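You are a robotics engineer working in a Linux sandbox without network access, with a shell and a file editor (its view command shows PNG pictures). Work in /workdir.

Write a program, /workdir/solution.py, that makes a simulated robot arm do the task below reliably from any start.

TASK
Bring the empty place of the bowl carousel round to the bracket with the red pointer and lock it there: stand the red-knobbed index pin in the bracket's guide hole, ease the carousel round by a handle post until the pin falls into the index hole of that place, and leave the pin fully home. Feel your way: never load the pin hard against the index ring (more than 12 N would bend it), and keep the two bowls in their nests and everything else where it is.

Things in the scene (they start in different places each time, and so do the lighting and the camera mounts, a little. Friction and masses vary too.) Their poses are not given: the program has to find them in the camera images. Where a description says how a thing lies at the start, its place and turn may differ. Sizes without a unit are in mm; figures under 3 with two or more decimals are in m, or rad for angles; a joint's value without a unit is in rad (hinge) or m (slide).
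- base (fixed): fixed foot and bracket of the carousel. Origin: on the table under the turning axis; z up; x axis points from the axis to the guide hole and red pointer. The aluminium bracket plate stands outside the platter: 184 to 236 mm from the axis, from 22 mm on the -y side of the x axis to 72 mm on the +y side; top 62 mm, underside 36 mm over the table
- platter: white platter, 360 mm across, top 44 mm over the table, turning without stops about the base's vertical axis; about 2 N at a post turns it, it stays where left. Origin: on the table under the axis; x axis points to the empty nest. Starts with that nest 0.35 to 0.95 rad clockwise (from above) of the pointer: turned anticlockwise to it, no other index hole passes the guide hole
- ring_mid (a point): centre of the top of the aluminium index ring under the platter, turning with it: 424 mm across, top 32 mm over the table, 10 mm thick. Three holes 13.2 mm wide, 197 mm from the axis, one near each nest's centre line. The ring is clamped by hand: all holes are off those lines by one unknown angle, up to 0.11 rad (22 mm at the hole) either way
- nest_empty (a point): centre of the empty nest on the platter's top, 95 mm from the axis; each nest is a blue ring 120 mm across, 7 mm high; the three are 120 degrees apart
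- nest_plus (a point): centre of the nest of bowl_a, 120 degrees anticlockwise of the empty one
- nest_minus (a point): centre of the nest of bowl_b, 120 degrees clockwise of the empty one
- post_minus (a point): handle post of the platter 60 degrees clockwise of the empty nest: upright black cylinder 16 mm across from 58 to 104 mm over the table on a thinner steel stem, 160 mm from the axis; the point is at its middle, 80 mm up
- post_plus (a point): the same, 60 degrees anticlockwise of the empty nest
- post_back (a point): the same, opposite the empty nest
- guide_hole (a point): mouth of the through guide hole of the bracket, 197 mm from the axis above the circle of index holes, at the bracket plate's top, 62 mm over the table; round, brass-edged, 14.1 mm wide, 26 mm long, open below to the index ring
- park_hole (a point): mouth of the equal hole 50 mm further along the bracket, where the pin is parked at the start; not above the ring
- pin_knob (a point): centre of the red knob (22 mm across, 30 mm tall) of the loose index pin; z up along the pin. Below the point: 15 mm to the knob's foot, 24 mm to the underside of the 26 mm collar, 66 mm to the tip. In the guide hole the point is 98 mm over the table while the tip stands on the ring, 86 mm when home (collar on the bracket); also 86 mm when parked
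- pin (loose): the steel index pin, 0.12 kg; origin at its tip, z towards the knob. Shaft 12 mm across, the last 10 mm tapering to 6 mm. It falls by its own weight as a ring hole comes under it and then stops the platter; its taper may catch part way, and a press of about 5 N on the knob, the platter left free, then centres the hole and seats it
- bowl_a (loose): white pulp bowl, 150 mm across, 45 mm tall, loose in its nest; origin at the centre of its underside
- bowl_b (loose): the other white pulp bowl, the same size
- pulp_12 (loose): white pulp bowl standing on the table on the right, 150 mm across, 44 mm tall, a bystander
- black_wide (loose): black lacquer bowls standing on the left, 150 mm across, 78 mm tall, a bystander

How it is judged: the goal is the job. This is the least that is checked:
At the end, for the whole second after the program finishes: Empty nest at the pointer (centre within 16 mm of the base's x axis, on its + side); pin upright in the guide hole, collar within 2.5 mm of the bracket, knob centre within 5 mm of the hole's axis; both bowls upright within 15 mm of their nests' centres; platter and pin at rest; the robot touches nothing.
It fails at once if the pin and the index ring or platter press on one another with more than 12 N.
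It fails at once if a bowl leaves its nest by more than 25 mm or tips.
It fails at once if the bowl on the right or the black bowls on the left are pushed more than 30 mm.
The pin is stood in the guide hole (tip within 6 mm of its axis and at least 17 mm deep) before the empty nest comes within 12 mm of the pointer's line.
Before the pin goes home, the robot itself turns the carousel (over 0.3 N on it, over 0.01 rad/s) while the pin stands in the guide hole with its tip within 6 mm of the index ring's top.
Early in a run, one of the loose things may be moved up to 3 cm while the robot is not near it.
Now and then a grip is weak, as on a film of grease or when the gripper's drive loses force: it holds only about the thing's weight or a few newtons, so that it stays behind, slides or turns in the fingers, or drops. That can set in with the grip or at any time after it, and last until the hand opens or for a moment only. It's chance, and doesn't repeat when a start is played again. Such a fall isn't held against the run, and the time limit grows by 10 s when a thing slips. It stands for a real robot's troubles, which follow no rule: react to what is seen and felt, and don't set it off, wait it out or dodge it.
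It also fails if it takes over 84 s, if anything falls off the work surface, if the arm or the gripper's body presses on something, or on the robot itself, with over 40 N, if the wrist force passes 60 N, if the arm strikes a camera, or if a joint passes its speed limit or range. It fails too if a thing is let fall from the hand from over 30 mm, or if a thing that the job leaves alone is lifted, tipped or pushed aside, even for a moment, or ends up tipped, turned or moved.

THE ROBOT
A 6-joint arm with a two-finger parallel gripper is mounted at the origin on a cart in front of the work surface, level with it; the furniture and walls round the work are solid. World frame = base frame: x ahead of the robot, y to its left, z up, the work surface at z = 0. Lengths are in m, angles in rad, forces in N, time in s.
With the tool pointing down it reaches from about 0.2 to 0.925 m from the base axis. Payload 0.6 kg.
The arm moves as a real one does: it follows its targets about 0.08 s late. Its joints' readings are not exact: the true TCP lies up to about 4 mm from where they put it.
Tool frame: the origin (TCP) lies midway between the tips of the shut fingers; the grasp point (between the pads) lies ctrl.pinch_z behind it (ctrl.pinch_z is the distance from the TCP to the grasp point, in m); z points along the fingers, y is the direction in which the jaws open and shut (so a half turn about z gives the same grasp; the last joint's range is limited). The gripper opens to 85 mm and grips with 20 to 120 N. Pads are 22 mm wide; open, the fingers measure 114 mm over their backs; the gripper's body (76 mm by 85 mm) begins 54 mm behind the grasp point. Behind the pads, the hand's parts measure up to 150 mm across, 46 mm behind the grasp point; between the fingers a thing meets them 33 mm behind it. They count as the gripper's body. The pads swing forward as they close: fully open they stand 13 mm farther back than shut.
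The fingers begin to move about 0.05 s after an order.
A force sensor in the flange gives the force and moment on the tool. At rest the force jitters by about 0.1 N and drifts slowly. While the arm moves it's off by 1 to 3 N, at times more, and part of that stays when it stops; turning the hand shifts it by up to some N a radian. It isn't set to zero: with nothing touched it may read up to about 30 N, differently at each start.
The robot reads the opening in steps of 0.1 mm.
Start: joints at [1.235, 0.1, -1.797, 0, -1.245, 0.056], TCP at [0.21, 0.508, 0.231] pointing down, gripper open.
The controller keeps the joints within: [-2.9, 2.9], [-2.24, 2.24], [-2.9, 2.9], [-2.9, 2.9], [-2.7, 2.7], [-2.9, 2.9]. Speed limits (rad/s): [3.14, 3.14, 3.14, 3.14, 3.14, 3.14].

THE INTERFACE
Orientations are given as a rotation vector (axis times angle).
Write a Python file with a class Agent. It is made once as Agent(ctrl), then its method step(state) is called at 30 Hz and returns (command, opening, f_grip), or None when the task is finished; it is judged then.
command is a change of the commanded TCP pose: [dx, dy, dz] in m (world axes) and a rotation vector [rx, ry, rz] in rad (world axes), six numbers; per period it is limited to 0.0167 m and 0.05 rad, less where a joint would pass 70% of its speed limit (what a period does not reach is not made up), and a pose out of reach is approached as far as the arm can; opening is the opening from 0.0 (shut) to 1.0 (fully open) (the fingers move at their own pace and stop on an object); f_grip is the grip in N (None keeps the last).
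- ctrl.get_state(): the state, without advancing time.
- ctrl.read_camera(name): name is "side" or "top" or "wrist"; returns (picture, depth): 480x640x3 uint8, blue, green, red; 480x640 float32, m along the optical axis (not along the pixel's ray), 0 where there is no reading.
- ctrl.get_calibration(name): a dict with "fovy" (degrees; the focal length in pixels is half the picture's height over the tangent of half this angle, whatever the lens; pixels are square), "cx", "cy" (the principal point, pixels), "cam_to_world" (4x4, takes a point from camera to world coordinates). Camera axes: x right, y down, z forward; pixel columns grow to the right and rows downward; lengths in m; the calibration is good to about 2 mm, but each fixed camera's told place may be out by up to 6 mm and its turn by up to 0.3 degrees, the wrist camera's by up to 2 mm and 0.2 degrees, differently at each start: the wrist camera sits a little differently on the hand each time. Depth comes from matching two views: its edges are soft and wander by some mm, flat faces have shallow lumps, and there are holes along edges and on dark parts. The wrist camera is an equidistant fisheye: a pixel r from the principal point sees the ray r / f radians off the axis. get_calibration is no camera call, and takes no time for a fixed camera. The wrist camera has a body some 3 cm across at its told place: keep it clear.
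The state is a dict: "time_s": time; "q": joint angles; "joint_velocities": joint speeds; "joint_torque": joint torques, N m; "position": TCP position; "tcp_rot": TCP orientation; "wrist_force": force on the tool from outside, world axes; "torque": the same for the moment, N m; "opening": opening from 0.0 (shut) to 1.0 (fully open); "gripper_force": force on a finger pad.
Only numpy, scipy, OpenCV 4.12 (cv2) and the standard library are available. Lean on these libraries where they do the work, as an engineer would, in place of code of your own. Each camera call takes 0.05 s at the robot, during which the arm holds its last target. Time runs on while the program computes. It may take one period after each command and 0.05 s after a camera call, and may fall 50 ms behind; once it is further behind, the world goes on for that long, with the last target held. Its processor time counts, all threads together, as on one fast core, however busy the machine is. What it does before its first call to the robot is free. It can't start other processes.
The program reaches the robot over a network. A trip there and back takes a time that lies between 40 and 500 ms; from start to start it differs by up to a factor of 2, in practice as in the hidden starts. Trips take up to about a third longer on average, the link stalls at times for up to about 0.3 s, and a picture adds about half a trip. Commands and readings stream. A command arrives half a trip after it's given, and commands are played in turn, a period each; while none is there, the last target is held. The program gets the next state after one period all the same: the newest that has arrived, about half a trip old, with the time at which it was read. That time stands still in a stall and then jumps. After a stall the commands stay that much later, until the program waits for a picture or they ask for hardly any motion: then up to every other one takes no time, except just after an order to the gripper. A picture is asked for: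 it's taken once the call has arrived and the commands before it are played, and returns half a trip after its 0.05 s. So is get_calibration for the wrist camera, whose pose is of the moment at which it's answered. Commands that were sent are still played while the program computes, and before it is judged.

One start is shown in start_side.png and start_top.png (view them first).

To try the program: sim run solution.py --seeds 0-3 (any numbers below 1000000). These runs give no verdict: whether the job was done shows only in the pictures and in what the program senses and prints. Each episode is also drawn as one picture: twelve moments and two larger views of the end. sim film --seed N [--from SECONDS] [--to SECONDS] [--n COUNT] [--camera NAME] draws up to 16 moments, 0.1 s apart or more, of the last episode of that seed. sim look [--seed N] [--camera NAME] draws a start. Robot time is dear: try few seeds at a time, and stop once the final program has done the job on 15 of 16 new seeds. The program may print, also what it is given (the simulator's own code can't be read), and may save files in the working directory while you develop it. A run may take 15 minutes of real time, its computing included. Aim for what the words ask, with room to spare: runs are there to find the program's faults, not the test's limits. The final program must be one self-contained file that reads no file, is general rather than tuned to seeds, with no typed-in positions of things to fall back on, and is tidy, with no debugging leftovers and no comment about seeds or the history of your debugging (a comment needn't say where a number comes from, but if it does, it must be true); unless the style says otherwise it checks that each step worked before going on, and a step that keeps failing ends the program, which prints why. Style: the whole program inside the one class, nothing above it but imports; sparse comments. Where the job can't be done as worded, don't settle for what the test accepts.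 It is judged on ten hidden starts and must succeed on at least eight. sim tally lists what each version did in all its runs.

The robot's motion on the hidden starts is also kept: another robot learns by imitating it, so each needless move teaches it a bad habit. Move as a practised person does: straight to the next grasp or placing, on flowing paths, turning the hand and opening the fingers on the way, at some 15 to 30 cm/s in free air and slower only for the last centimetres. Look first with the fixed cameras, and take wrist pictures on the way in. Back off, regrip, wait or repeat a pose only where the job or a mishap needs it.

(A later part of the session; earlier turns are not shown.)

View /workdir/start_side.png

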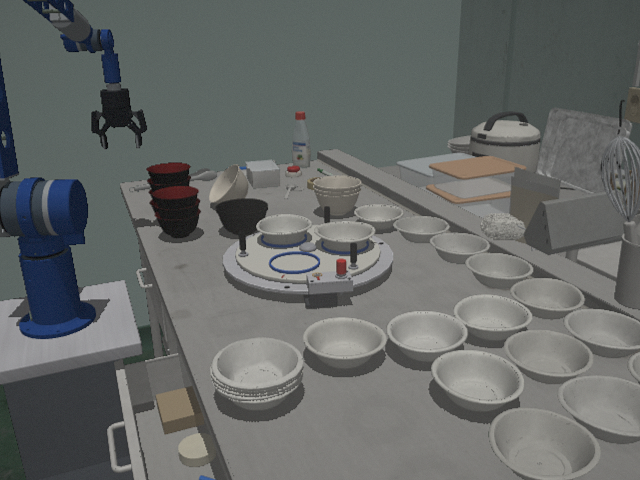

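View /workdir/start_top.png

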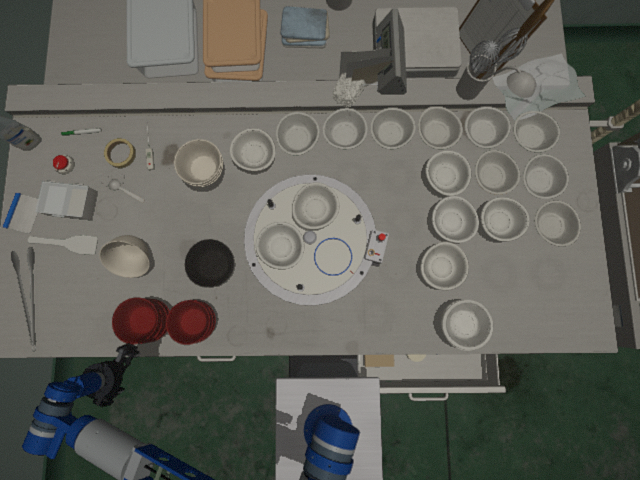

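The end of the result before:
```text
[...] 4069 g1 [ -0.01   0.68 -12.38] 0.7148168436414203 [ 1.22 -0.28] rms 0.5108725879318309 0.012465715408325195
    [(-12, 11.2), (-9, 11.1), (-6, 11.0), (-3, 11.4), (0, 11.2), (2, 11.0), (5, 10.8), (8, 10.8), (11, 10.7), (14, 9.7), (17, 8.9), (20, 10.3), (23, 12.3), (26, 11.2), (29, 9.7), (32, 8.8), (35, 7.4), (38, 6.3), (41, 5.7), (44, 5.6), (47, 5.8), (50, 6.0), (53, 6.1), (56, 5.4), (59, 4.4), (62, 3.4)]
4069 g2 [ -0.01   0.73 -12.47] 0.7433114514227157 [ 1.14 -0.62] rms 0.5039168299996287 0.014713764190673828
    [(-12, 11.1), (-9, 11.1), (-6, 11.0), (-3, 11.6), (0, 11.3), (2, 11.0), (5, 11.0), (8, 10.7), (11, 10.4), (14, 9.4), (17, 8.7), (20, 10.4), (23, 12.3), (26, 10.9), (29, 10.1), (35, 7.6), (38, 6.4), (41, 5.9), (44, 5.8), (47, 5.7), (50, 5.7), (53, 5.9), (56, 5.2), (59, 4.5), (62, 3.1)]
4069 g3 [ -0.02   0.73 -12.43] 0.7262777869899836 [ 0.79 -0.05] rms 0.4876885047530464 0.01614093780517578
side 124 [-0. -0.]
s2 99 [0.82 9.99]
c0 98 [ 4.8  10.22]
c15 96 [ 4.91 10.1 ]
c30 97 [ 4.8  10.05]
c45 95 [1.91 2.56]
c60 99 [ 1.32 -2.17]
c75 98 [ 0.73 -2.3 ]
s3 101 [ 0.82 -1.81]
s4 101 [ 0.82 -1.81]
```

```bash
cd /workdir; cat > exp2.py <<'E'
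import numpy as np
exec(open('/workdir/exp.py').read().replace('class Agent','class A0'))
class Agent(A0):
    def run(self):
        UP=self.UP; self.log={}
        self.survey(self.snap('top','top'))
        rot=self.down(self.pointer+np.pi-0.355)
        self.gap=0.046
        yield from self.path((self.knob+UP*.10,rot,.28),(self.knob+UP*.055,rot,.15),blend=.5)
        self.refine(self.snap('wrist','h0'))
        yield from self.path((self.knob+UP*.02,rot,.12),(self.knob-UP*.012,rot,.08),blend=.25)
        self.gap=0
        yield from self.wait(.5)
        yield from self.path((self.pos+UP*.01,rot,.08),blend=.25)
        for g in np.arange(.018,.0226,.0003):
            self.gap=g
            yield from self.wait(.3)
            print(round(g*1e3,1),round(self.state['opening']*85,2),round(self.state['gripper_force'],2),self.state['wrist_force'][2].round(2))
E
sim run exp2.py --seeds 5
```

```text
seed 5: ran (12.23 s, 0.17 s of it while the program computed)
  peaks (forces smoothed over 0.04 s; joint_speed as a share of its limit): {'wrist_N': 1.74, 'joint_speed': 0.23}
  printed:
    axis [0.5975 0.0175 0.    ] [0.59608518 0.01739802 2.92456506] res [-0.2  0.   0.  -0.3  0.2  0.3] [np.float32(1.1873782), np.float32(1.6546559), np.float32(1.5713739)] 3.0284073464100754
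    pointer -2.3410657231794287 0.16566858 0.03929787 park [0.21371023 0.05026431 0.086     ] turn 1.0175545261337753 0.9137122375900821
    fy 0.0009467665005090959 zb 0.05768831025119861 turn 164.25915833673272 post 516 [ 0.57598218  0.23783633 -0.46502802] 0.15946661472511214
    18.0 20.94 31.19 -3.68
    18.3 20.94 31.19 -3.7
    18.6 20.94 31.19 -3.74
    18.9 20.94 31.19 -3.34
    19.2 20.94 31.19 -3.58
    19.5 20.94 31.19 -3.8
    19.8 20.94 31.19 -3.4
    20.1 20.94 31.19 -3.63
    20.4 20.94 31.19 -3.82
    20.7 20.94 31.19 -3.42
    21.0 21.07 23.72 -3.7
    21.3 21.32 14.59 -3.3
    21.6 21.57 6.65 -3.27
    21.9 21.95 0.13 -3.01
    22.2 22.2 0.0 -2.66
    22.5 22.45 0.0 -2.5
seed 5 drawn, picture: /workdir/pics/film_12_5.png
1 run
```

```bash
cd /workdir; cat > solution.py <<'E'
import itertools
from types import SimpleNamespace

import cv2
import numpy as np
from scipy import ndimage, optimize
from scipy.spatial.transform import Rotation, Slerp


class Agent:
    """Moves the index pin to the guide hole, then turns the carousel by a post until the pin falls home."""

    DT = 1 / 30
    UP = np.array([0.0, 0.0, 1.0])
    THIRDS = np.arange(3) * 2 * np.pi / 3
    R_HOLE, R_POST, R_NEST = 0.197, 0.160, 0.095
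    Z_RING, Z_BRACKET, Z_POST = 0.032, 0.062, 0.104
    PARK = np.array([0.0185, 0.050, 0.0])  # park hole from the guide hole, in the bracket's axes
    HOME, STANDING, CLEAR = 0.024, 0.036, 0.072  # heights of the knob's centre over the bracket
    STROKE, WIDE, NARROW = 0.085, 0.046, 0.033  # finger openings
    BITE = 0.012  # how far the fingertips reach past the knob's centre

    def __init__(self, ctrl):
        self.ctrl = ctrl
        self.state = ctrl.get_state()
        self.pos = np.array(self.state["position"])
        self.rot = Rotation.from_rotvec(self.state["tcp_rot"])
        self.gap = self.STROKE
        self.script = self.run()

    def step(self, state):
        self.state = state
        try:
            pos, rot = next(self.script)
        except StopIteration:
            return None
        except RuntimeError as why:
            print("Stopped:", why)
            return None
        command = np.r_[pos - self.pos, (rot * self.rot.inv()).as_rotvec()]
        self.pos, self.rot = pos, rot
        return command, self.gap / self.STROKE, 30.0

    # The job

    def run(self):
        self.survey()
        self.gap = self.WIDE
        rot = self.pin_hand()
        yield from self.path((self.park + 0.125 * self.UP, rot, 0.28), (self.park + 0.08 * self.UP, rot, 0.15), blend=0.5)
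        view = self.look("wrist")
        self.measure_carousel(view)
        pin = self.find_pin(view, self.park + self.HOME * self.UP, self.UP)
        if pin is None:
            raise RuntimeError("the parked pin is not seen")
        self.side_zero = self.knob_offset(self.first_side, pin.knob)
        yield from self.stand_pin(pin)
        yield from self.lock()
        print("Done: the pin is home.")

    def stand_pin(self, pin):
        """Ends with the pin standing in the guide hole and the fingers astride the post."""
        for _ in range(6):
            seen_standing = self.in_hole(pin, self.guide)
            if seen_standing or (yield from self.transfer(pin)):
                yield from self.straddle_post()
                across, self.standing_level = self.side_gauge()
                if seen_standing or (abs(across) < 0.007 and abs(self.standing_level - self.STANDING) < 0.005):
                    return
            print("The pin may have slipped; looking for it.")
            pin = yield from self.search_pin()
        raise RuntimeError("could not stand the pin in the guide hole")

    def transfer(self, pin):
        """Takes the pin to the guide hole; true if that went without a mishap."""
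        parked = self.in_hole(pin, self.park)
        if not (yield from (self.draw_pin(pin) if parked else self.pick_up_pin(pin))):
            return False
        held = self.held_pin()
        if held is None:
            return False
        if parked:
            if self.slipped:
                print("The pin slid in the fingers; putting it back for a new grip.")
                yield from self.insert(held, self.park, self.HOME)
                return False
            yield from self.path((*self.carrying(held, self.guide + self.CLEAR * self.UP), 0.12))
            held = self.held_pin()
            if held is None:
                return False
        clean = parked and not self.slipped
        return (yield from self.insert(held, self.guide, self.STANDING)) and clean

    def draw_pin(self, pin):
        rot = self.pin_hand()
        self.gap = self.WIDE
        descent = self.path((pin.knob + 0.022 * self.UP, rot, 0.15), (pin.knob - self.BITE * self.UP, rot, 0.08))
        if not ((yield from self.guarded(descent, 10)) and (yield from self.grip(pin))):
            return False
        lift = self.park[2] + self.CLEAR - pin.knob[2]
        return (yield from self.guarded(self.path((self.pos + lift * self.UP, rot, 0.1)), 12))

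    def pick_up_pin(self, pin):
        """Takes a fallen pin with the hand leaning over it, and brings it upright over the guide hole."""
        tcp, rot, lean = self.choose_grasp(pin)
        back = -rot.apply(self.UP)
        self.gap = self.NARROW
        over = tcp + 0.05 * back
        yield from self.swing(np.r_[over[:2], 0.17], rot, (over, rot, 0.15))
        descent = self.path((tcp + 0.015 * back, rot, 0.08), (tcp, rot, 0.025))
        if not ((yield from self.guarded(descent, 10)) and (yield from self.grip(pin))):
            return False
        yield from self.path((np.r_[self.pos[:2], 0.19], rot, 0.15))
        if self.held_pin() is None:
            return False
        bearing = self.bearing(self.guide)
        yaw = bearing + np.clip(self.wrap(self.pointer + np.pi * (lean <= 0) - bearing), -1.9, 1.9)
        rot = Rotation.from_euler("xyz", [np.pi, lean, yaw])
        tcp = self.guide + (self.CLEAR + 0.006) * self.UP - rot.apply(self.in_hand.knob)
        yield from self.swing(np.r_[tcp[:2], 0.19], rot, (tcp, rot, 0.12))
        return True

    def grip(self, pin):
        self.gap = 0.0
        for _ in range(45):
            yield self.pos, self.rot
            if self.state["gripper_force"] > 15 or self.width() < 0.016:
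                break
        self.in_hand = SimpleNamespace(knob=self.rot.inv().apply(pin.knob - self.pos), axis=self.rot.inv().apply(pin.axis))
        return 0.017 < self.width() < 0.028

    def insert(self, held, hole, rest):
        """Lowers the held pin into a hole and lets go just above its rest, so that it is never pressed down."""
        wary = self.slipped or held.axis[2] < 0.998
        for _ in range(4):
            height = held.knob[2] - hole[2]
            tcp, rot = self.carrying(held, hole + height * self.UP)
            legs = []
            if height > self.CLEAR - 0.014 and (np.linalg.norm(tcp - self.pos) > 0.002 or wary):
                height = max(height, self.CLEAR - 0.002)
                legs.append((*self.carrying(held, hole + height * self.UP), 0.05))
                if (rot * self.rot.inv()).magnitude() > 0.1:
                    yield from self.guarded(self.path(*legs), 10)
                    held = self.held_pin()
                    if held is None:
                        return False
                    continue
            last = not wary or height < rest + 0.014
            goal = min(height, rest + (0.002 if last else 0.010))
            legs.append((*self.carrying(held, hole + goal * self.UP), 0.025 if wary else 0.05))
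            free = yield from self.guarded(self.path(*legs, blend=0.2), 5, self.UP)
            if free and last:
                break
            held = self.held_pin()
            if held is None:
                return False
            if not free and held.knob[2] - hole[2] < self.CLEAR - 0.02:
                break
            wary = True
        else:
            raise RuntimeError("the pin does not go into the hole")
        yield from self.open_fingers()
        return True

    def open_fingers(self):
        self.gap = self.NARROW
        for _ in range(45):
            if self.width() > 0.026:
                return
            yield self.pos, self.rot
        raise RuntimeError("the fingers do not open")

    def search_pin(self):
        yield from self.open_fingers()
        self.gap = self.WIDE
        spot = self.park + 0.08 * self.UP
        for _ in range(3):
            yield from self.swing(spot, self.pin_hand(), rise=0.135)
            view = self.look("wrist")
            self.measure_post(view)
            pin = self.find_pin(view, self.guide)
            if pin is None:
                spot = self.guide + self.polar(0.12, self.pointer, 0.14)
            elif np.hypot(*(pin.knob - self.pos)[:2]) < 0.065:
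                return pin
            else:
                spot = np.r_[pin.knob[:2], 0.15]
        raise RuntimeError("the pin is lost")

    def post_hand(self, angle, z=0.082):
        return self.axis + self.polar(self.R_POST, angle, z), self.down(angle + np.pi)

    def straddle_post(self):
        self.gap = self.NARROW
        rise = np.r_[self.pos[:2], max(self.pos[2], self.axis[2] + 0.128)]
        legs = (rise, self.rot, 0.15), (*self.post_hand(self.post, 0.128), 0.18), (*self.post_hand(self.post), 0.1)
        if not (yield from self.guarded(self.path(*legs), 12)):
            raise RuntimeError("the fingers met something on the way to the post")

    def lock(self):
        self.standing_level = self.standing_level if np.isfinite(self.standing_level) else np.inf
        for _ in range(3):
            yield from self.ease_round()
            height = yield from self.inspect_lock()
            for _ in range(2):
                if self.HOME + 0.0015 < height < self.STANDING - 0.0015:
                    print("The pin caught part way; pressing it home.")
                    yield from self.press(height)
                    height = yield from self.inspect_lock()
            if height <= self.HOME + 0.0015:
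                return
            yield from self.straddle_post()
        raise RuntimeError("the pin does not go home")

    def ease_round(self):
        """The rear pad pushes the post: briskly to just short of the index hole, then by feel and by sight."""
        mm = 0.001 / self.R_POST
        play = (self.NARROW / 2 - 0.008) / self.R_POST
        aim = self.post + self.wrap(self.post_locked - self.post) + play
        angle = max(aim - 5 * mm, self.post + play - 2 * mm)
        arc = [(*self.post_hand(a), 0.04 if a < self.post + 1.5 * play else 0.08) for a in np.linspace(self.post, angle, 30)[1:]]
        if not (yield from self.guarded(self.path(*arc, blend=0.5), 10)):
            raise RuntimeError("the carousel is blocked")
        ahead = self.polar(1.0, aim + np.pi / 2)
        pushes, read_at, next_look = [], None, aim
        while angle < self.post + self.wrap(self.post_limit - self.post) + play:
            if self.state["time_s"] != read_at:  # no advance without a fresh force reading
                read_at = self.state["time_s"]
                pushes.append(-self.state["wrist_force"] @ ahead)
                if np.mean(pushes[-2:]) - np.median(pushes[:12]) > 3.5:
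                    break
                if angle >= next_look:
                    if 0.0105 < self.standing_level - self.side_gauge()[1] < 0.016:
                        break
                    next_look = angle + 1.2 * mm
                angle += 4.5 * mm * self.DT
            yield self.post_hand(angle)
        else:
            raise RuntimeError("no index hole came under the pin")
        self.post = angle - play
        yield from self.path((*self.post_hand(angle - 6 * mm, 0.086), 0.05), (*self.post_hand(angle - 6 * mm, 0.15), 0.18), blend=0.2)

    def inspect_lock(self):
        for _ in range(3):
            view = self.look("wrist")
            pin = self.find_pin(view, self.guide + self.HOME * self.UP, self.UP)
            if pin is not None and self.in_hole(pin, self.guide):
                self.measure_post(view)
                self.knob_seen = pin.knob
                return pin.knob[2] - self.level(self.cloud(view), (self.guide + self.park) / 2, 0.009)
            yield from self.path((self.guide + 0.09 * self.UP, self.pin_hand(), 0.2))
        raise RuntimeError("the pin is not seen in the guide hole")

    def press(self, height):
        self.gap = 0.0
        rot = self.pin_hand()
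        top = self.knob_seen + 0.015 * self.UP
        yield from self.path((top + 0.03 * self.UP, rot, 0.2), (top + 0.004 * self.UP, rot, 0.05))
        forces = []
        for _ in range(10):
            yield self.pos, rot
            forces.append(self.state["wrist_force"][2])
        zero, floor = np.mean(forces[-4:]), top[2] - (height - self.HOME) - 0.003
        read_at, loaded = None, 0
        while self.pos[2] > floor and loaded < 15:
            load = self.state["wrist_force"][2] - zero
            speed = 0.002 * np.clip(1 - load / 5, -1, 1) * (self.state["time_s"] != read_at)
            read_at = self.state["time_s"]
            loaded = loaded + 1 if load > 4 else 0
            yield self.pos - speed * self.DT * self.UP, rot
        self.gap = self.NARROW
        yield from self.path((self.guide + 0.085 * self.UP, rot, 0.12))

    # Motion

    def path(self, *legs, blend=0.25):
        """Poses along legs of (position, rotation, speed), with the ends and corners eased over `blend` seconds."""
        points = np.array([self.pos] + [leg[0] for leg in legs])
        rots = Rotation.concatenate([self.rot] + [leg[1] for leg in legs])
        spans = np.linalg.norm(np.diff(points, axis=0), axis=1)
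        turns = (rots[1:] * rots[:-1].inv()).magnitude()
        knots = np.r_[0, np.cumsum(np.maximum(spans / [leg[2] for leg in legs], turns / 1.2) + 1e-4)]
        n = max(2, round(blend / self.DT))
        window = np.hanning(n + 2)[1:-1]
        t = np.clip(np.arange(2 - n, np.ceil(knots[-1] / self.DT) + n) * self.DT, 0, knots[-1])
        tracks = [np.interp(t, knots, column) for column in points.T] + [t]
        eased = np.stack([np.convolve(track, window / window.sum(), "valid") for track in tracks], 1)
        return zip(eased[:, :3], Slerp(knots, rots)(np.clip(eased[:, 3], 0, knots[-1])))

    def swing(self, pos, rot, *then, rise=0.0):
        """Goes to a pose, turning the hand the way round that the last joint allows."""
        legs = [(np.r_[self.pos[:2], rise], self.rot, 0.15)] if self.pos[2] < rise else []
        start = legs[0][0] if legs else self.pos
        twists = self.twist(start, self.rot), self.twist(pos, rot)
        if abs(twists[0] - twists[1]) > 1.5:
            middle = np.r_[(start + pos)[:2] / 2, max(start[2], pos[2])]
            legs.append((middle, self.down(self.bearing(middle) + np.mean(twists)), 0.2))
        return self.path(*legs, (pos, rot, 0.2), *then, blend=0.35)

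    def guarded(self, poses, limit, direction=None):
        """Follows the poses; gives way and returns false if the force changes by more than the limit."""
        zero = np.array(self.state["wrist_force"])
        for pose in poses:
            force = self.state["wrist_force"] - zero
            if (np.linalg.norm(force) if direction is None else force @ direction) > limit:
                relief = self.state["position"] + 0.002 * force / np.linalg.norm(force)
                yield from self.path((relief, self.rot, 0.2), blend=0.05)
                return False
            yield pose
        return True

    def carrying(self, held, knob):
        """The hand's pose that has the held pin upright with its knob at the given point."""
        tilt = Rotation.align_vectors(self.UP, held.axis)[0] if held.axis[2] < 0.9992 else Rotation.identity()
        return knob - tilt.apply(held.knob - self.pos), tilt * self.rot

    def choose_grasp(self, pin):
        offsets = pin.scene[::3] - pin.knob
        along = np.clip(offsets @ pin.axis, -0.066, 0.015)
        others = np.linalg.norm(offsets - along[:, None] * pin.axis, axis=1) > np.where(along < -0.028, 0.009, 0.015)
        offsets = offsets[others & (np.linalg.norm(offsets, axis=1) < 0.24) & (offsets[:, 2] + pin.knob[2] < self.pos[2] - 0.01)]
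        # Fingers, links, body and camera: centre in x, half sizes in x and y, front face in z.
        parts = (0, 0.012, 0.034, 0.0), (0, 0.022, 0.06, -0.035), (0, 0.043, 0.08, -0.06), (0.084, 0.03, 0.03, -0.115)
        frame = Rotation.align_vectors(pin.axis, self.UP)[0]
        options = []
        for lean, spin in itertools.product((0, 0.4, -0.4, 0.7, -0.7, 0.85, -0.85), np.arange(24) * np.pi / 12):
            rot = frame * Rotation.from_euler("xyz", [np.pi, lean, spin])
            slant = np.arccos(-rot.apply(self.UP)[2])
            if slant < 0.95 and abs(self.twist(pin.knob, rot)) < 2.4:
                x, y, z = (rot.inv().apply(offsets) - 0.004 * self.UP).T
                hits = sum(np.sum((abs(x - x0) < dx) & (abs(y) < dy) & (z < z0)) for x0, dx, dy, z0 in parts)
                options.append((hits / 10 + slant + 0.5 * abs(lean) + 0.2 * (lean < 0), hits, rot, lean))
        if not options or min(option[1] for option in options) > 40:
            raise RuntimeError("the fallen pin lies where the hand cannot take it")
        _, _, rot, lean = min(options, key=lambda option: option[0])
        return pin.knob + rot.apply(0.004 * self.UP), rot, lean

    # Finding things

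    def survey(self):
        """First estimates of the axis, the bracket, the index hole and the post, from the top camera."""
        mount = np.array(self.ctrl.get_calibration("wrist")["cam_to_world"])
        self.mount_rot = self.rot.inv().as_matrix() @ mount[:3, :3]
        self.mount_pos = self.rot.inv().apply(mount[:3, 3] - self.pos)
        self.first_side, view = self.look("side"), self.look("top")
        heights = self.cloud(view)[:, 2]
        view.eye = view.eye - np.median(heights[abs(heights) < 0.015]) * self.UP
        points = self.cloud(view)

        cell = 0.005
        flat = points[(points[:, 2] > 0.02) & (points[:, 2] < 0.055)]
        grid = np.histogram2d(flat[:, 0], flat[:, 1], [200, 400], [[0, 1], [-1, 1]])[0] > 0
        rho = np.hypot(*np.mgrid[-48:49, -48:49]) * cell
        rim = 1.0 * ((rho > 0.18) & (rho < 0.212)) - ((rho >= 0.212) & (rho < 0.24))
        score = cv2.filter2D(grid.astype(np.float32), -1, rim, borderType=cv2.BORDER_CONSTANT)
        axis = np.r_[(np.array(np.unravel_index(score.argmax(), score.shape)) + 0.5) * cell - [0, 1], 0]

        angles = np.arange(-np.pi, np.pi, 0.01)
        rings = self.polar(self.R_NEST, angles, 0.049)[:, None] + self.polar(0.058, angles[::10])
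        nest = angles[self.sample(view, view.blue - view.red, axis + rings).sum(1).argmax()]
        angles = nest + np.arange(-0.16, 0.16, 0.005)
        holes = axis + self.polar(self.R_HOLE, angles[:, None] + self.THIRDS, self.Z_RING)
        best = self.sample(view, view.green, holes).sum(1).argmin()
        holes = [self.dark_spot(view, hole) for hole in holes[best]]
        holes, thirds = np.array([h for h in holes if h is not None]), self.THIRDS[[h is not None for h in holes]]
        if len(holes) < 2:
            raise RuntimeError("the carousel's index holes are not seen")
        fit = optimize.least_squares(lambda x: ((self.polar(self.R_HOLE, x[2] + thirds) - holes)[:, :2] + x[:2]).ravel(),
                                     [*axis[:2], angles[best]], loss="soft_l1", f_scale=0.001)
        axis[:2], self.hole = fit.x[:2], fit.x[2]

        red = self.cloud(view, self.redness(view)) - axis
        red = red[(abs(np.hypot(*red[:, :2].T) - 0.22) < 0.03) & (abs(red[:, 2] - 0.095) < 0.02)]
        if len(red) < 8:
            raise RuntimeError("the pin's knob is not seen on the bracket")
        pointer = self.bearing(np.median(red, 0)) - self.bearing(self.PARK + [self.R_HOLE, 0, 0])
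        guide = self.brass_ring(view, axis + self.polar(self.R_HOLE, pointer, self.Z_BRACKET), 0.008)
        self.set_bracket(axis, guide)
        self.post = nest + np.pi / 3

    def set_bracket(self, axis, guide):
        self.axis, self.guide = axis, guide
        self.pointer = self.bearing(guide - axis)
        self.park = guide + Rotation.from_euler("z", self.pointer).apply(self.PARK)

    def measure_carousel(self, view):
        """Refines the survey from close by and works out where the post will be when the pin falls."""
        tips = self.rot.inv().apply(self.cloud(view) - self.pos)
        tips = tips[(abs(tips - [0, 0, -0.008]) < [0.015, 0.04, 0.012]).all(1), 1]
        if min((tips > 0).sum(), (tips < 0).sum()) > 30:  # the fingertips show how far the camera sits to one side
            shift = [0, (np.percentile(tips[tips > 0], 20) + np.percentile(tips[tips < 0], 80)) / 2, 0]
            self.mount_pos = self.mount_pos - shift
            view.eye = view.eye - self.rot.apply(shift)
        points = self.cloud(view)
        guide = self.guide
        for reach in (0.02, 0.003):
            z = self.level(points, guide + (self.park - self.guide) / 2, 0.009)
            guide = self.brass_ring(view, np.r_[guide[:2], z], reach)
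        axis = self.axis + guide - self.guide
        self.set_bracket(axis, guide)

        expected = axis + self.polar(self.R_HOLE, self.hole, self.Z_RING)
        hole = self.dark_spot(view, np.r_[expected[:2], self.level(points, expected, 0.014)])
        if hole is None or np.linalg.norm((hole - expected)[:2]) > 0.005:
            hole = expected
        post = self.measure_post(view)
        if post is None:
            raise RuntimeError("the handle post is not seen")
        marks, radii = np.array([guide, hole, post])[:, :2], [self.R_HOLE, self.R_HOLE, self.R_POST]
        fit = optimize.least_squares(lambda x: np.r_[np.hypot(*(marks - x).T) - radii, 0.3 * (x - axis[:2])], axis[:2])
        self.set_bracket(np.r_[fit.x, axis[2]], guide)
        self.post = self.bearing(post - self.axis)
        self.post_locked = self.post + self.wrap(self.pointer - self.bearing(hole - self.axis))
        self.post_limit = max(self.post + self.wrap(self.pointer + np.pi / 3 + 0.13 - self.post), self.post_locked + 0.03)

    def measure_post(self, view):
        points = self.cloud(view) - self.axis
        arc = self.wrap(np.arctan2(points[:, 1], points[:, 0]) - self.post)
        top = points[(abs(np.hypot(*points[:, :2].T) - self.R_POST) < 0.014) & (abs(arc) < 0.25) & (abs(points[:, 2] - self.Z_POST) < 0.004)]
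        if len(top) < 60:
            return None
        centre = np.percentile(top, [2, 98], axis=0).mean(0)
        self.post = self.bearing(centre)
        return centre + self.axis

    def brass_ring(self, view, guess, reach):
        brass = (view.green - view.blue) / (view.green + view.blue + 1)
        ring = self.polar(0.0095, np.arange(0, 2 * np.pi, 0.2))
        for span in (reach, reach / 10):
            centres = guess + self.patch(span)
            scores = self.sample(view, brass, centres[:, None] + ring).mean(1)
            guess = centres[scores.argmax()]
        if scores.max() < np.median(self.sample(view, brass, guess + self.patch(0.02))) + 0.025:
            raise RuntimeError("the guide hole is not seen")
        return guess

    def dark_spot(self, view, guess):
        patch = self.patch(0.013)
        for _ in range(4):
            dark = -np.log(self.sample(view, view.green, guess + patch) + 10)
            dark -= np.median(dark)
            if dark.max() < 0.4:
                return None
            guess = guess + np.average(patch, 0, np.maximum(dark - 0.3 * dark.max(), 0))
        return guess

    def knob_mask(self, view, guess, reach):
        """The knob-sized red patch nearest to the guess."""
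        _, labels, stats, _ = cv2.connectedComponentsWithStats(self.redness(view).astype(np.uint8))
        found = []
        for k in 1 + np.flatnonzero(stats[1:, cv2.CC_STAT_AREA] > 40):
            mask = labels == k
            points = self.cloud(view, mask)
            if len(points) > 20:
                centre = np.median(points, 0)
                area = mask.sum() * (np.linalg.norm(centre - view.eye) / view.focal) ** 2
                if 150e-6 < area < 1200e-6 and np.linalg.norm(centre - guess) < reach:
                    found.append((np.linalg.norm(centre - guess), mask, centre))
        return min(found, key=lambda item: item[0])[1:] if found else (None, None)

    def find_pin(self, view, guess, axis=None):
        """Fits the knob's cylinder to its depth points and outline; with no axis given the pin may lie any way."""
        mask, centre = self.knob_mask(view, guess, 0.4 if axis is None else 0.05)
        if mask is None:
            return None
        mask = mask.astype(np.uint8)
        surface = self.cloud(view, cv2.erode(mask, np.ones((5, 5))) > 0)
        surface = surface[::1 + len(surface) // 200]
        outline = cv2.findContours(mask, cv2.RETR_EXTERNAL, cv2.CHAIN_APPROX_NONE)[0][0][:, 0]
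        rays = self.rays(view, outline[::1 + len(outline) // 70])
        distance = np.linalg.norm(centre - view.eye)
        rays *= 1 / np.linalg.norm(rays, axis=1, keepdims=True)
        grazing = view.eye + rays[:, None] * (distance + np.linspace(-0.015, 0.035, 41))[:, None]
        centre = view.eye + (centre - view.eye) * (1 + 0.01 / distance)

        def outside(points, x):
            offsets = points - x[:3]
            along = offsets @ x[3:6] / np.linalg.norm(x[3:6])
            side, end = np.sqrt(np.maximum((offsets ** 2).sum(-1) - along ** 2, 0)) - 0.011, abs(along) - 0.015
            return np.minimum(np.maximum(side, end), 0) + np.hypot(np.maximum(side, 0), np.maximum(end, 0))

        def misfit(x):
            return np.r_[outside(surface, x), outside(grazing, x).min(1) + x[6], 0.01 * (x[3:6] @ x[3:6] - 1), x[6] - 0.001]

        starts = [self.UP, *self.polar(1.0, np.arange(4) * np.pi / 4)] if axis is None else [axis]
        fits = [optimize.least_squares(misfit, [*centre, *start, 0.001], x_scale=[0.001] * 3 + [0.05] * 3 + [0.001],
                                       loss="soft_l1", f_scale=0.0005, ftol=1e-3, max_nfev=25) for start in starts]
        x = min(fits, key=lambda fit: fit.cost).x
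        knob, fitted = x[:3], x[3:6] / np.linalg.norm(x[3:6])
        if axis is None and abs(fitted[2]) < 0.7:  # the shaft is on the side where the camera does not see through
            shafts = knob - np.outer([1, -1], np.linspace(0.02, 0.055, 15))[..., None] * fitted
            beyond = self.sample(view, view.depth, shafts, order=0) - (shafts - view.eye) @ view.rot[:, 2]
            fitted = fitted * (1, -1)[np.clip(beyond, -0.006, 0.01).sum(1).argmin()]
        else:
            fitted = fitted * np.sign(fitted @ (self.UP if axis is None else axis))
        return SimpleNamespace(knob=knob, axis=fitted, scene=self.cloud(view) if axis is None else None)

    def held_pin(self):
        """The pin as it now sits between the fingers, or None; notes whether it has slipped since last seen."""
        view = self.look("wrist")
        knob, axis = self.pos + self.rot.apply(self.in_hand.knob), self.rot.apply(self.in_hand.axis)
        pin = self.find_pin(view, knob, axis) if self.width() > 0.017 else None
        if pin is not None:
            self.slipped = np.linalg.norm(pin.knob - knob) > 0.0025 or pin.axis @ axis < 0.996
            self.in_hand = SimpleNamespace(knob=self.rot.inv().apply(pin.knob - self.pos), axis=self.rot.inv().apply(pin.axis))
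        return pin

    def in_hole(self, pin, hole):
        offset = pin.knob - hole
        return np.hypot(*offset[:2]) < 0.008 and 0.018 < offset[2] < self.STANDING + 0.004 and pin.axis[2] > 0.96

    def knob_offset(self, view, knob):
        mask, _ = self.knob_mask(view, knob, 0.04)
        return np.full(2, np.nan) if mask is None else np.argwhere(mask).mean(0)[::-1] - self.pixels(view, knob)

    def side_gauge(self):
        """The knob's place across the guide hole and its height over it, as the side camera sees them."""
        view, knob = self.look("side"), self.guide + self.STANDING * self.UP
        scale = (self.pixels(view, knob + 0.001 * self.UP) - self.pixels(view, knob))[1] / 0.001
        return (self.knob_offset(view, knob) - self.side_zero) / scale + [0, self.STANDING]

    # Cameras and geometry

    def look(self, name):
        image, depth = self.ctrl.read_camera(name)
        self.state = self.ctrl.get_state()
        lens = self.ctrl.get_calibration(name) if name != "wrist" else self.wrist_lens
        pose = np.array(lens["cam_to_world"])
        eye, rot = pose[:3, 3], pose[:3, :3]
        if name == "wrist":
            hand = Rotation.from_rotvec(self.state["tcp_rot"])
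            if (hand * self.rot.inv()).magnitude() > 0.05 or np.linalg.norm(self.state["position"] - self.pos) > 0.01:
                self.pos, self.rot = np.array(self.state["position"]), hand
            eye, rot = self.pos + hand.apply(self.mount_pos), hand.as_matrix() @ self.mount_rot
        blue, green, red = cv2.split(cv2.GaussianBlur(image.astype(np.float32), (0, 0), 0.7))
        return SimpleNamespace(blue=blue, green=green, red=red, depth=depth, eye=eye, rot=rot, fisheye=name == "wrist",
                               focal=240 / np.tan(np.radians(lens["fovy"] / 2)), centre=np.array([lens["cx"], lens["cy"]]))

    @staticmethod
    def redness(view):
        return view.red > 1.7 * view.green + 8

    @staticmethod
    def rays(view, pixels):
        xy = (pixels - view.centre) / view.focal
        if view.fisheye:
            angle = np.maximum(np.hypot(*xy.T), 1e-9)[:, None]
            xy = xy * np.tan(angle) / angle
        return np.c_[xy, np.ones(len(xy))] @ view.rot.T

    @staticmethod
    def pixels(view, points):
        p = (points - view.eye) @ view.rot
        r = np.maximum(np.hypot(p[..., 0], p[..., 1]), 1e-9)
        scale = np.arctan2(r, p[..., 2]) / r if view.fisheye else 1 / p[..., 2]
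        return p[..., :2] * scale[..., None] * view.focal + view.centre

    def cloud(self, view, mask=True):
        v, u = np.nonzero(mask & (view.depth > 0))
        return view.eye + self.rays(view, np.c_[u, v]) * view.depth[v, u][:, None]

    def sample(self, view, layer, points, order=1):
        uv = self.pixels(view, points)
        return ndimage.map_coordinates(layer, [uv[..., 1], uv[..., 0]], order=order, mode="nearest")

    @staticmethod
    def level(points, near, radius):
        heights = points[(np.hypot(*(points - near)[:, :2].T) < radius) & (abs(points[:, 2] - near[2]) < 0.009), 2]
        return np.median(heights) if len(heights) > 10 else near[2]

    @staticmethod
    def patch(radius):
        x, y = np.meshgrid(*[np.linspace(-radius, radius, 31)] * 2)
        return np.stack([x, y, 0 * x], -1)[np.hypot(x, y) <= radius]

    @staticmethod
    def polar(radius, angle, z=0.0):
        return np.stack(np.broadcast_arrays(radius * np.cos(angle), radius * np.sin(angle), z), -1)

    @staticmethod
    def bearing(vector):
        return np.arctan2(vector[1], vector[0])

    @staticmethod
    def wrap(angle):
        return (angle + np.pi) % (2 * np.pi) - np.pi

    @staticmethod
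    def down(yaw):
        return Rotation.from_euler("xz", [np.pi, yaw])

    def twist(self, pos, rot):
        """Roughly the last joint's angle from the middle of its range."""
        plumb = Rotation.align_vectors(-self.UP, rot.apply(self.UP))[0] * rot
        return self.wrap(self.bearing(plumb.apply([1, 0, 0])) - self.bearing(pos))

    def pin_hand(self):
        """Pointing down, jaws in line with the bracket's two holes, camera over the platter."""
        return self.down(self.bearing(self.park - self.guide) + np.pi / 2)

    def width(self):
        return self.state["opening"] * self.STROKE
E
python3 - <<'E'
s=open('/workdir/solution.py').read()
s=s.replace('''        mount = np.array(self.ctrl.get_calibration("wrist")["cam_to_world"])
''','''        self.wrist_lens = self.ctrl.get_calibration("wrist")
        mount = np.array(self.wrist_lens["cam_to_world"])
''')
s=s.replace('''        self.standing_level = self.standing_level if np.isfinite(self.standing_level) else np.inf
''','')
open('/workdir/solution.py','w').write(s)
E
cat > harness.txt <<'E'

_Base = Agent
class Agent(_Base):
    FAULT = '@@'
    def __init__(s, ctrl):
        super().__init__(ctrl); s.tr=[]; s.tag=''; s.key=int(abs(s.state['wrist_force'][0])*1e4); s.views=[]; s.cnt={}; s.t0={}
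        np.set_printoptions(precision=2,suppress=True,linewidth=170)
    def P(s,*a): print('%.2f'%s.state['time_s'],*a)
    def look(s,name):
        v=super().look(name)
        if name=='wrist': s.views.append(cv2.merge([v.blue,v.green,v.red]).astype(np.uint8)[::2,::2])
        return v
    def measure_carousel(s,v):
        top=s.wrap(s.pointer-s.hole); g=s.guide
        super().measure_carousel(v); s.P('turn top %.1f wrist %.1f'%(top*160,(s.post_locked-s.post)*160),'shift',(s.guide-g)*1e3,'ptr %.0f'%np.degrees(s.pointer))
    def find_pin(s,v,g,axis=None):
        p=super().find_pin(v,g,axis); R=Rotation.from_euler('z',-s.pointer)
        s.P('pin',None if p is None else (R.apply(p.knob-s.guide)*1e3,R.apply(p.axis),'hand',s.rot.inv().apply(p.knob-s.pos)*1e3),'w %.1f'%(s.width()*1e3)); return p
    def side_gauge(s):
        r=super().side_gauge(); s.P('side',r*1e3,'off %.1f'%(s.wrap(s.bearing(s.pos-s.axis)-s.post_locked)*160-8.5)); return r
    def inspect_lock(s):
        h=yield from super().inspect_lock(); s.P('height %.2f'%(h*1e3),'post off %.1f'%(s.wrap(s.post-s.post_locked)*160)); return h
    def choose_grasp(s,p):
        r=super().choose_grasp(p); s.P('grasp lean',r[2],'z',r[1].apply(s.UP),'twist',s.twist(r[0],r[1])); return r
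    def guarded(s,*a):
        r=yield from super().guarded(*a)
        if not r: s.P('GUARD',s.stack())
        return r
    def stack(s):
        g=s.script;n=[]
        while g is not None and hasattr(g,'gi_code'): n.append(g.gi_code.co_name); g=g.gi_yieldfrom
        return n
    def step(s,st):
        r=super().step(st)
        if r is None:
            import pickle; pickle.dump(s.tr,open('/workdir/data/tr_%d.pkl'%s.key,'wb'))
            V=s.views+[np.zeros_like(s.views[0])]*(-len(s.views)%4)
            cv2.imwrite('/workdir/pics/w_%d.png'%s.key,np.vstack([np.hstack(V[i:i+4]) for i in range(0,len(V),4)])); print('key',s.key)
            return r
        n=s.stack(); s.tr.append((n,st['time_s'],st['position'],s.pos,st['wrist_force'],st['opening']*85,st['gripper_force'],st['q']))
        return s.fault(r,n,st)
    def fault(s,r,n,st): return r
E
cat solution.py harness.txt > dbg.py; sim run dbg.py --seeds 3-6
```

```text
seed 3: ran (15.73 s, 0.34 s of it while the program computed)
  peaks (forces smoothed over 0.04 s; joint_speed as a share of its limit): {'wrist_N': 4.34, 'joint_speed': 0.33}
  printed:
    4.14 turn top 119.5 wrist 119.4 shift [-2.8   3.73 -1.68] ptr -120
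    4.14 pin (array([17.92, 50.07, 23.65]), array([ 0.01, -0.01,  1.  ]), 'hand', array([ 0.27, -4.79, 58.02])) w 46.0
    6.41 pin (array([18.09, 49.97, 72.35]), array([-0.01,  0.  ,  1.  ]), 'hand', array([ -0.2 ,  -0.04, -12.35])) w 20.8
    7.28 pin (array([ 0.02,  0.02, 72.02]), array([-0.,  0.,  1.]), 'hand', array([ -0.21,  -0.01, -12.37])) w 20.8
    9.99 side [-0.45 34.32] off -127.9
    13.45 side [-0.72 21.98] off 0.1
    14.29 pin (array([ 0.57, -0.88, 24.85]), array([-0.01,  0.02,  1.  ]), 'hand', array([  54.07, -167.  ,   63.15])) w 33.0
    14.29 height 23.85 post off -1.7
    Done: the pin is home.
    key 48651
seed 4: ran (15.87 s, 0.27 s of it while the program computed)
  peaks (forces smoothed over 0.04 s; joint_speed as a share of its limit): {'wrist_N': 4.6, 'joint_speed': 0.33}
  printed:
    4.44 turn top 124.2 wrist 124.3 shift [ 3.6  -3.35 -5.81] ptr -108
    4.44 pin (array([18.1 , 50.17, 23.75]), array([ 0.01, -0.  ,  1.  ]), 'hand', array([-0.06,  4.93, 62.07])) w 46.0
    6.66 pin (array([17.67, 50.12, 73.8 ]), array([-0.01,  0.  ,  1.  ]), 'hand', array([  0.39,  -0.2 , -13.8 ])) w 20.9
    7.49 pin (array([-0.03, -0.02, 71.93]), array([-0.01,  0.01,  1.  ]), 'hand', array([  0.41,  -0.23, -13.74])) w 20.9
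    10.12 side [ 0.26 34.45] off -132.8
    13.66 side [ 1.23 23.12] off 0.1
    14.45 pin (array([ 0.44, -1.07, 26.03]), array([0., 0., 1.]), 'hand', array([  58.78, -169.68,   61.97])) w 33.0
    14.45 height 24.10 post off -1.3
    Done: the pin is home.
    key 122260
seed 5: ran (16.37 s, 0.33 s of it while the program computed)
  peaks (forces smoothed over 0.04 s; joint_speed as a share of its limit): {'wrist_N': 6.99, 'joint_speed': 0.33}
  printed:
    4.18 turn top 162.7 wrist 164.1 shift [ 0.57 -1.89 -4.43] ptr -134
    4.18 pin (array([18.54, 50.14, 23.88]), array([0.02, 0.01, 1.  ]), 'hand', array([-0.3 ,  2.09, 60.55])) w 46.0
    6.46 pin (array([18.32, 50.04, 72.67]), array([-0.01, -0.01,  1.  ]), 'hand', array([  0.17,  -0.17, -12.67])) w 20.9
    7.33 pin (array([ 0.12,  0.03, 72.12]), array([-0.01, -0.  ,  1.  ]), 'hand', array([  0.06,  -0.11, -12.79])) w 20.9
    10.09 side [ 0.16 34.1 ] off -172.6
    14.12 side [-0.52 22.45] off 0.1
    14.96 pin (array([ 1.45, -3.13, 24.73]), array([ 0.02, -0.01,  1.  ]), 'hand', array([  86.16, -184.25,   63.27])) w 33.0
    14.96 height 23.96 post off -3.5
    Done: the pin is home.
    key 22545
seed 6: ran (15.82 s, 0.27 s of it while the program computed)
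  peaks (forces smoothed over 0.04 s; joint_speed as a share of its limit): {'wrist_N': 4.09, 'joint_speed': 0.35}
  printed:
    4.10 turn top 113.5 wrist 114.3 shift [-2.63  0.87 -1.62] ptr -130
    4.10 pin (array([18.19, 50.05, 23.9 ]), array([-0.01,  0.  ,  1.  ]), 'hand', array([-1.9 , -2.11, 57.72])) w 46.0
    6.38 pin (array([17.86, 50.23, 72.47]), array([-0.02,  0.01,  1.  ]), 'hand', array([  0.37,   0.05, -12.47])) w 20.8
    7.23 pin (array([ 0.1 , -0.01, 71.98]), array([-0.01, -0.01,  1.  ]), 'hand', array([  0.27,   0.08, -12.44])) w 20.8
    10.01 side [ 0.66 33.95] off -122.8
    13.57 side [-0.15 23.04] off 0.1
    14.40 pin (array([ 0.58, -0.37, 25.13]), array([ 0.01, -0.01,  1.  ]), 'hand', array([  59.34, -170.23,   62.87])) w 33.0
    14.40 height 24.13 post off -1.4
    Done: the pin is home.
    key 52500
seed 3 drawn, picture: /workdir/pics/film_16_3.png
seed 4 drawn, picture: /workdir/pics/film_16_4.png
seed 5 drawn, picture: /workdir/pics/film_16_5.png
seed 6 drawn, picture: /workdir/pics/film_16_6.png
4 run
```

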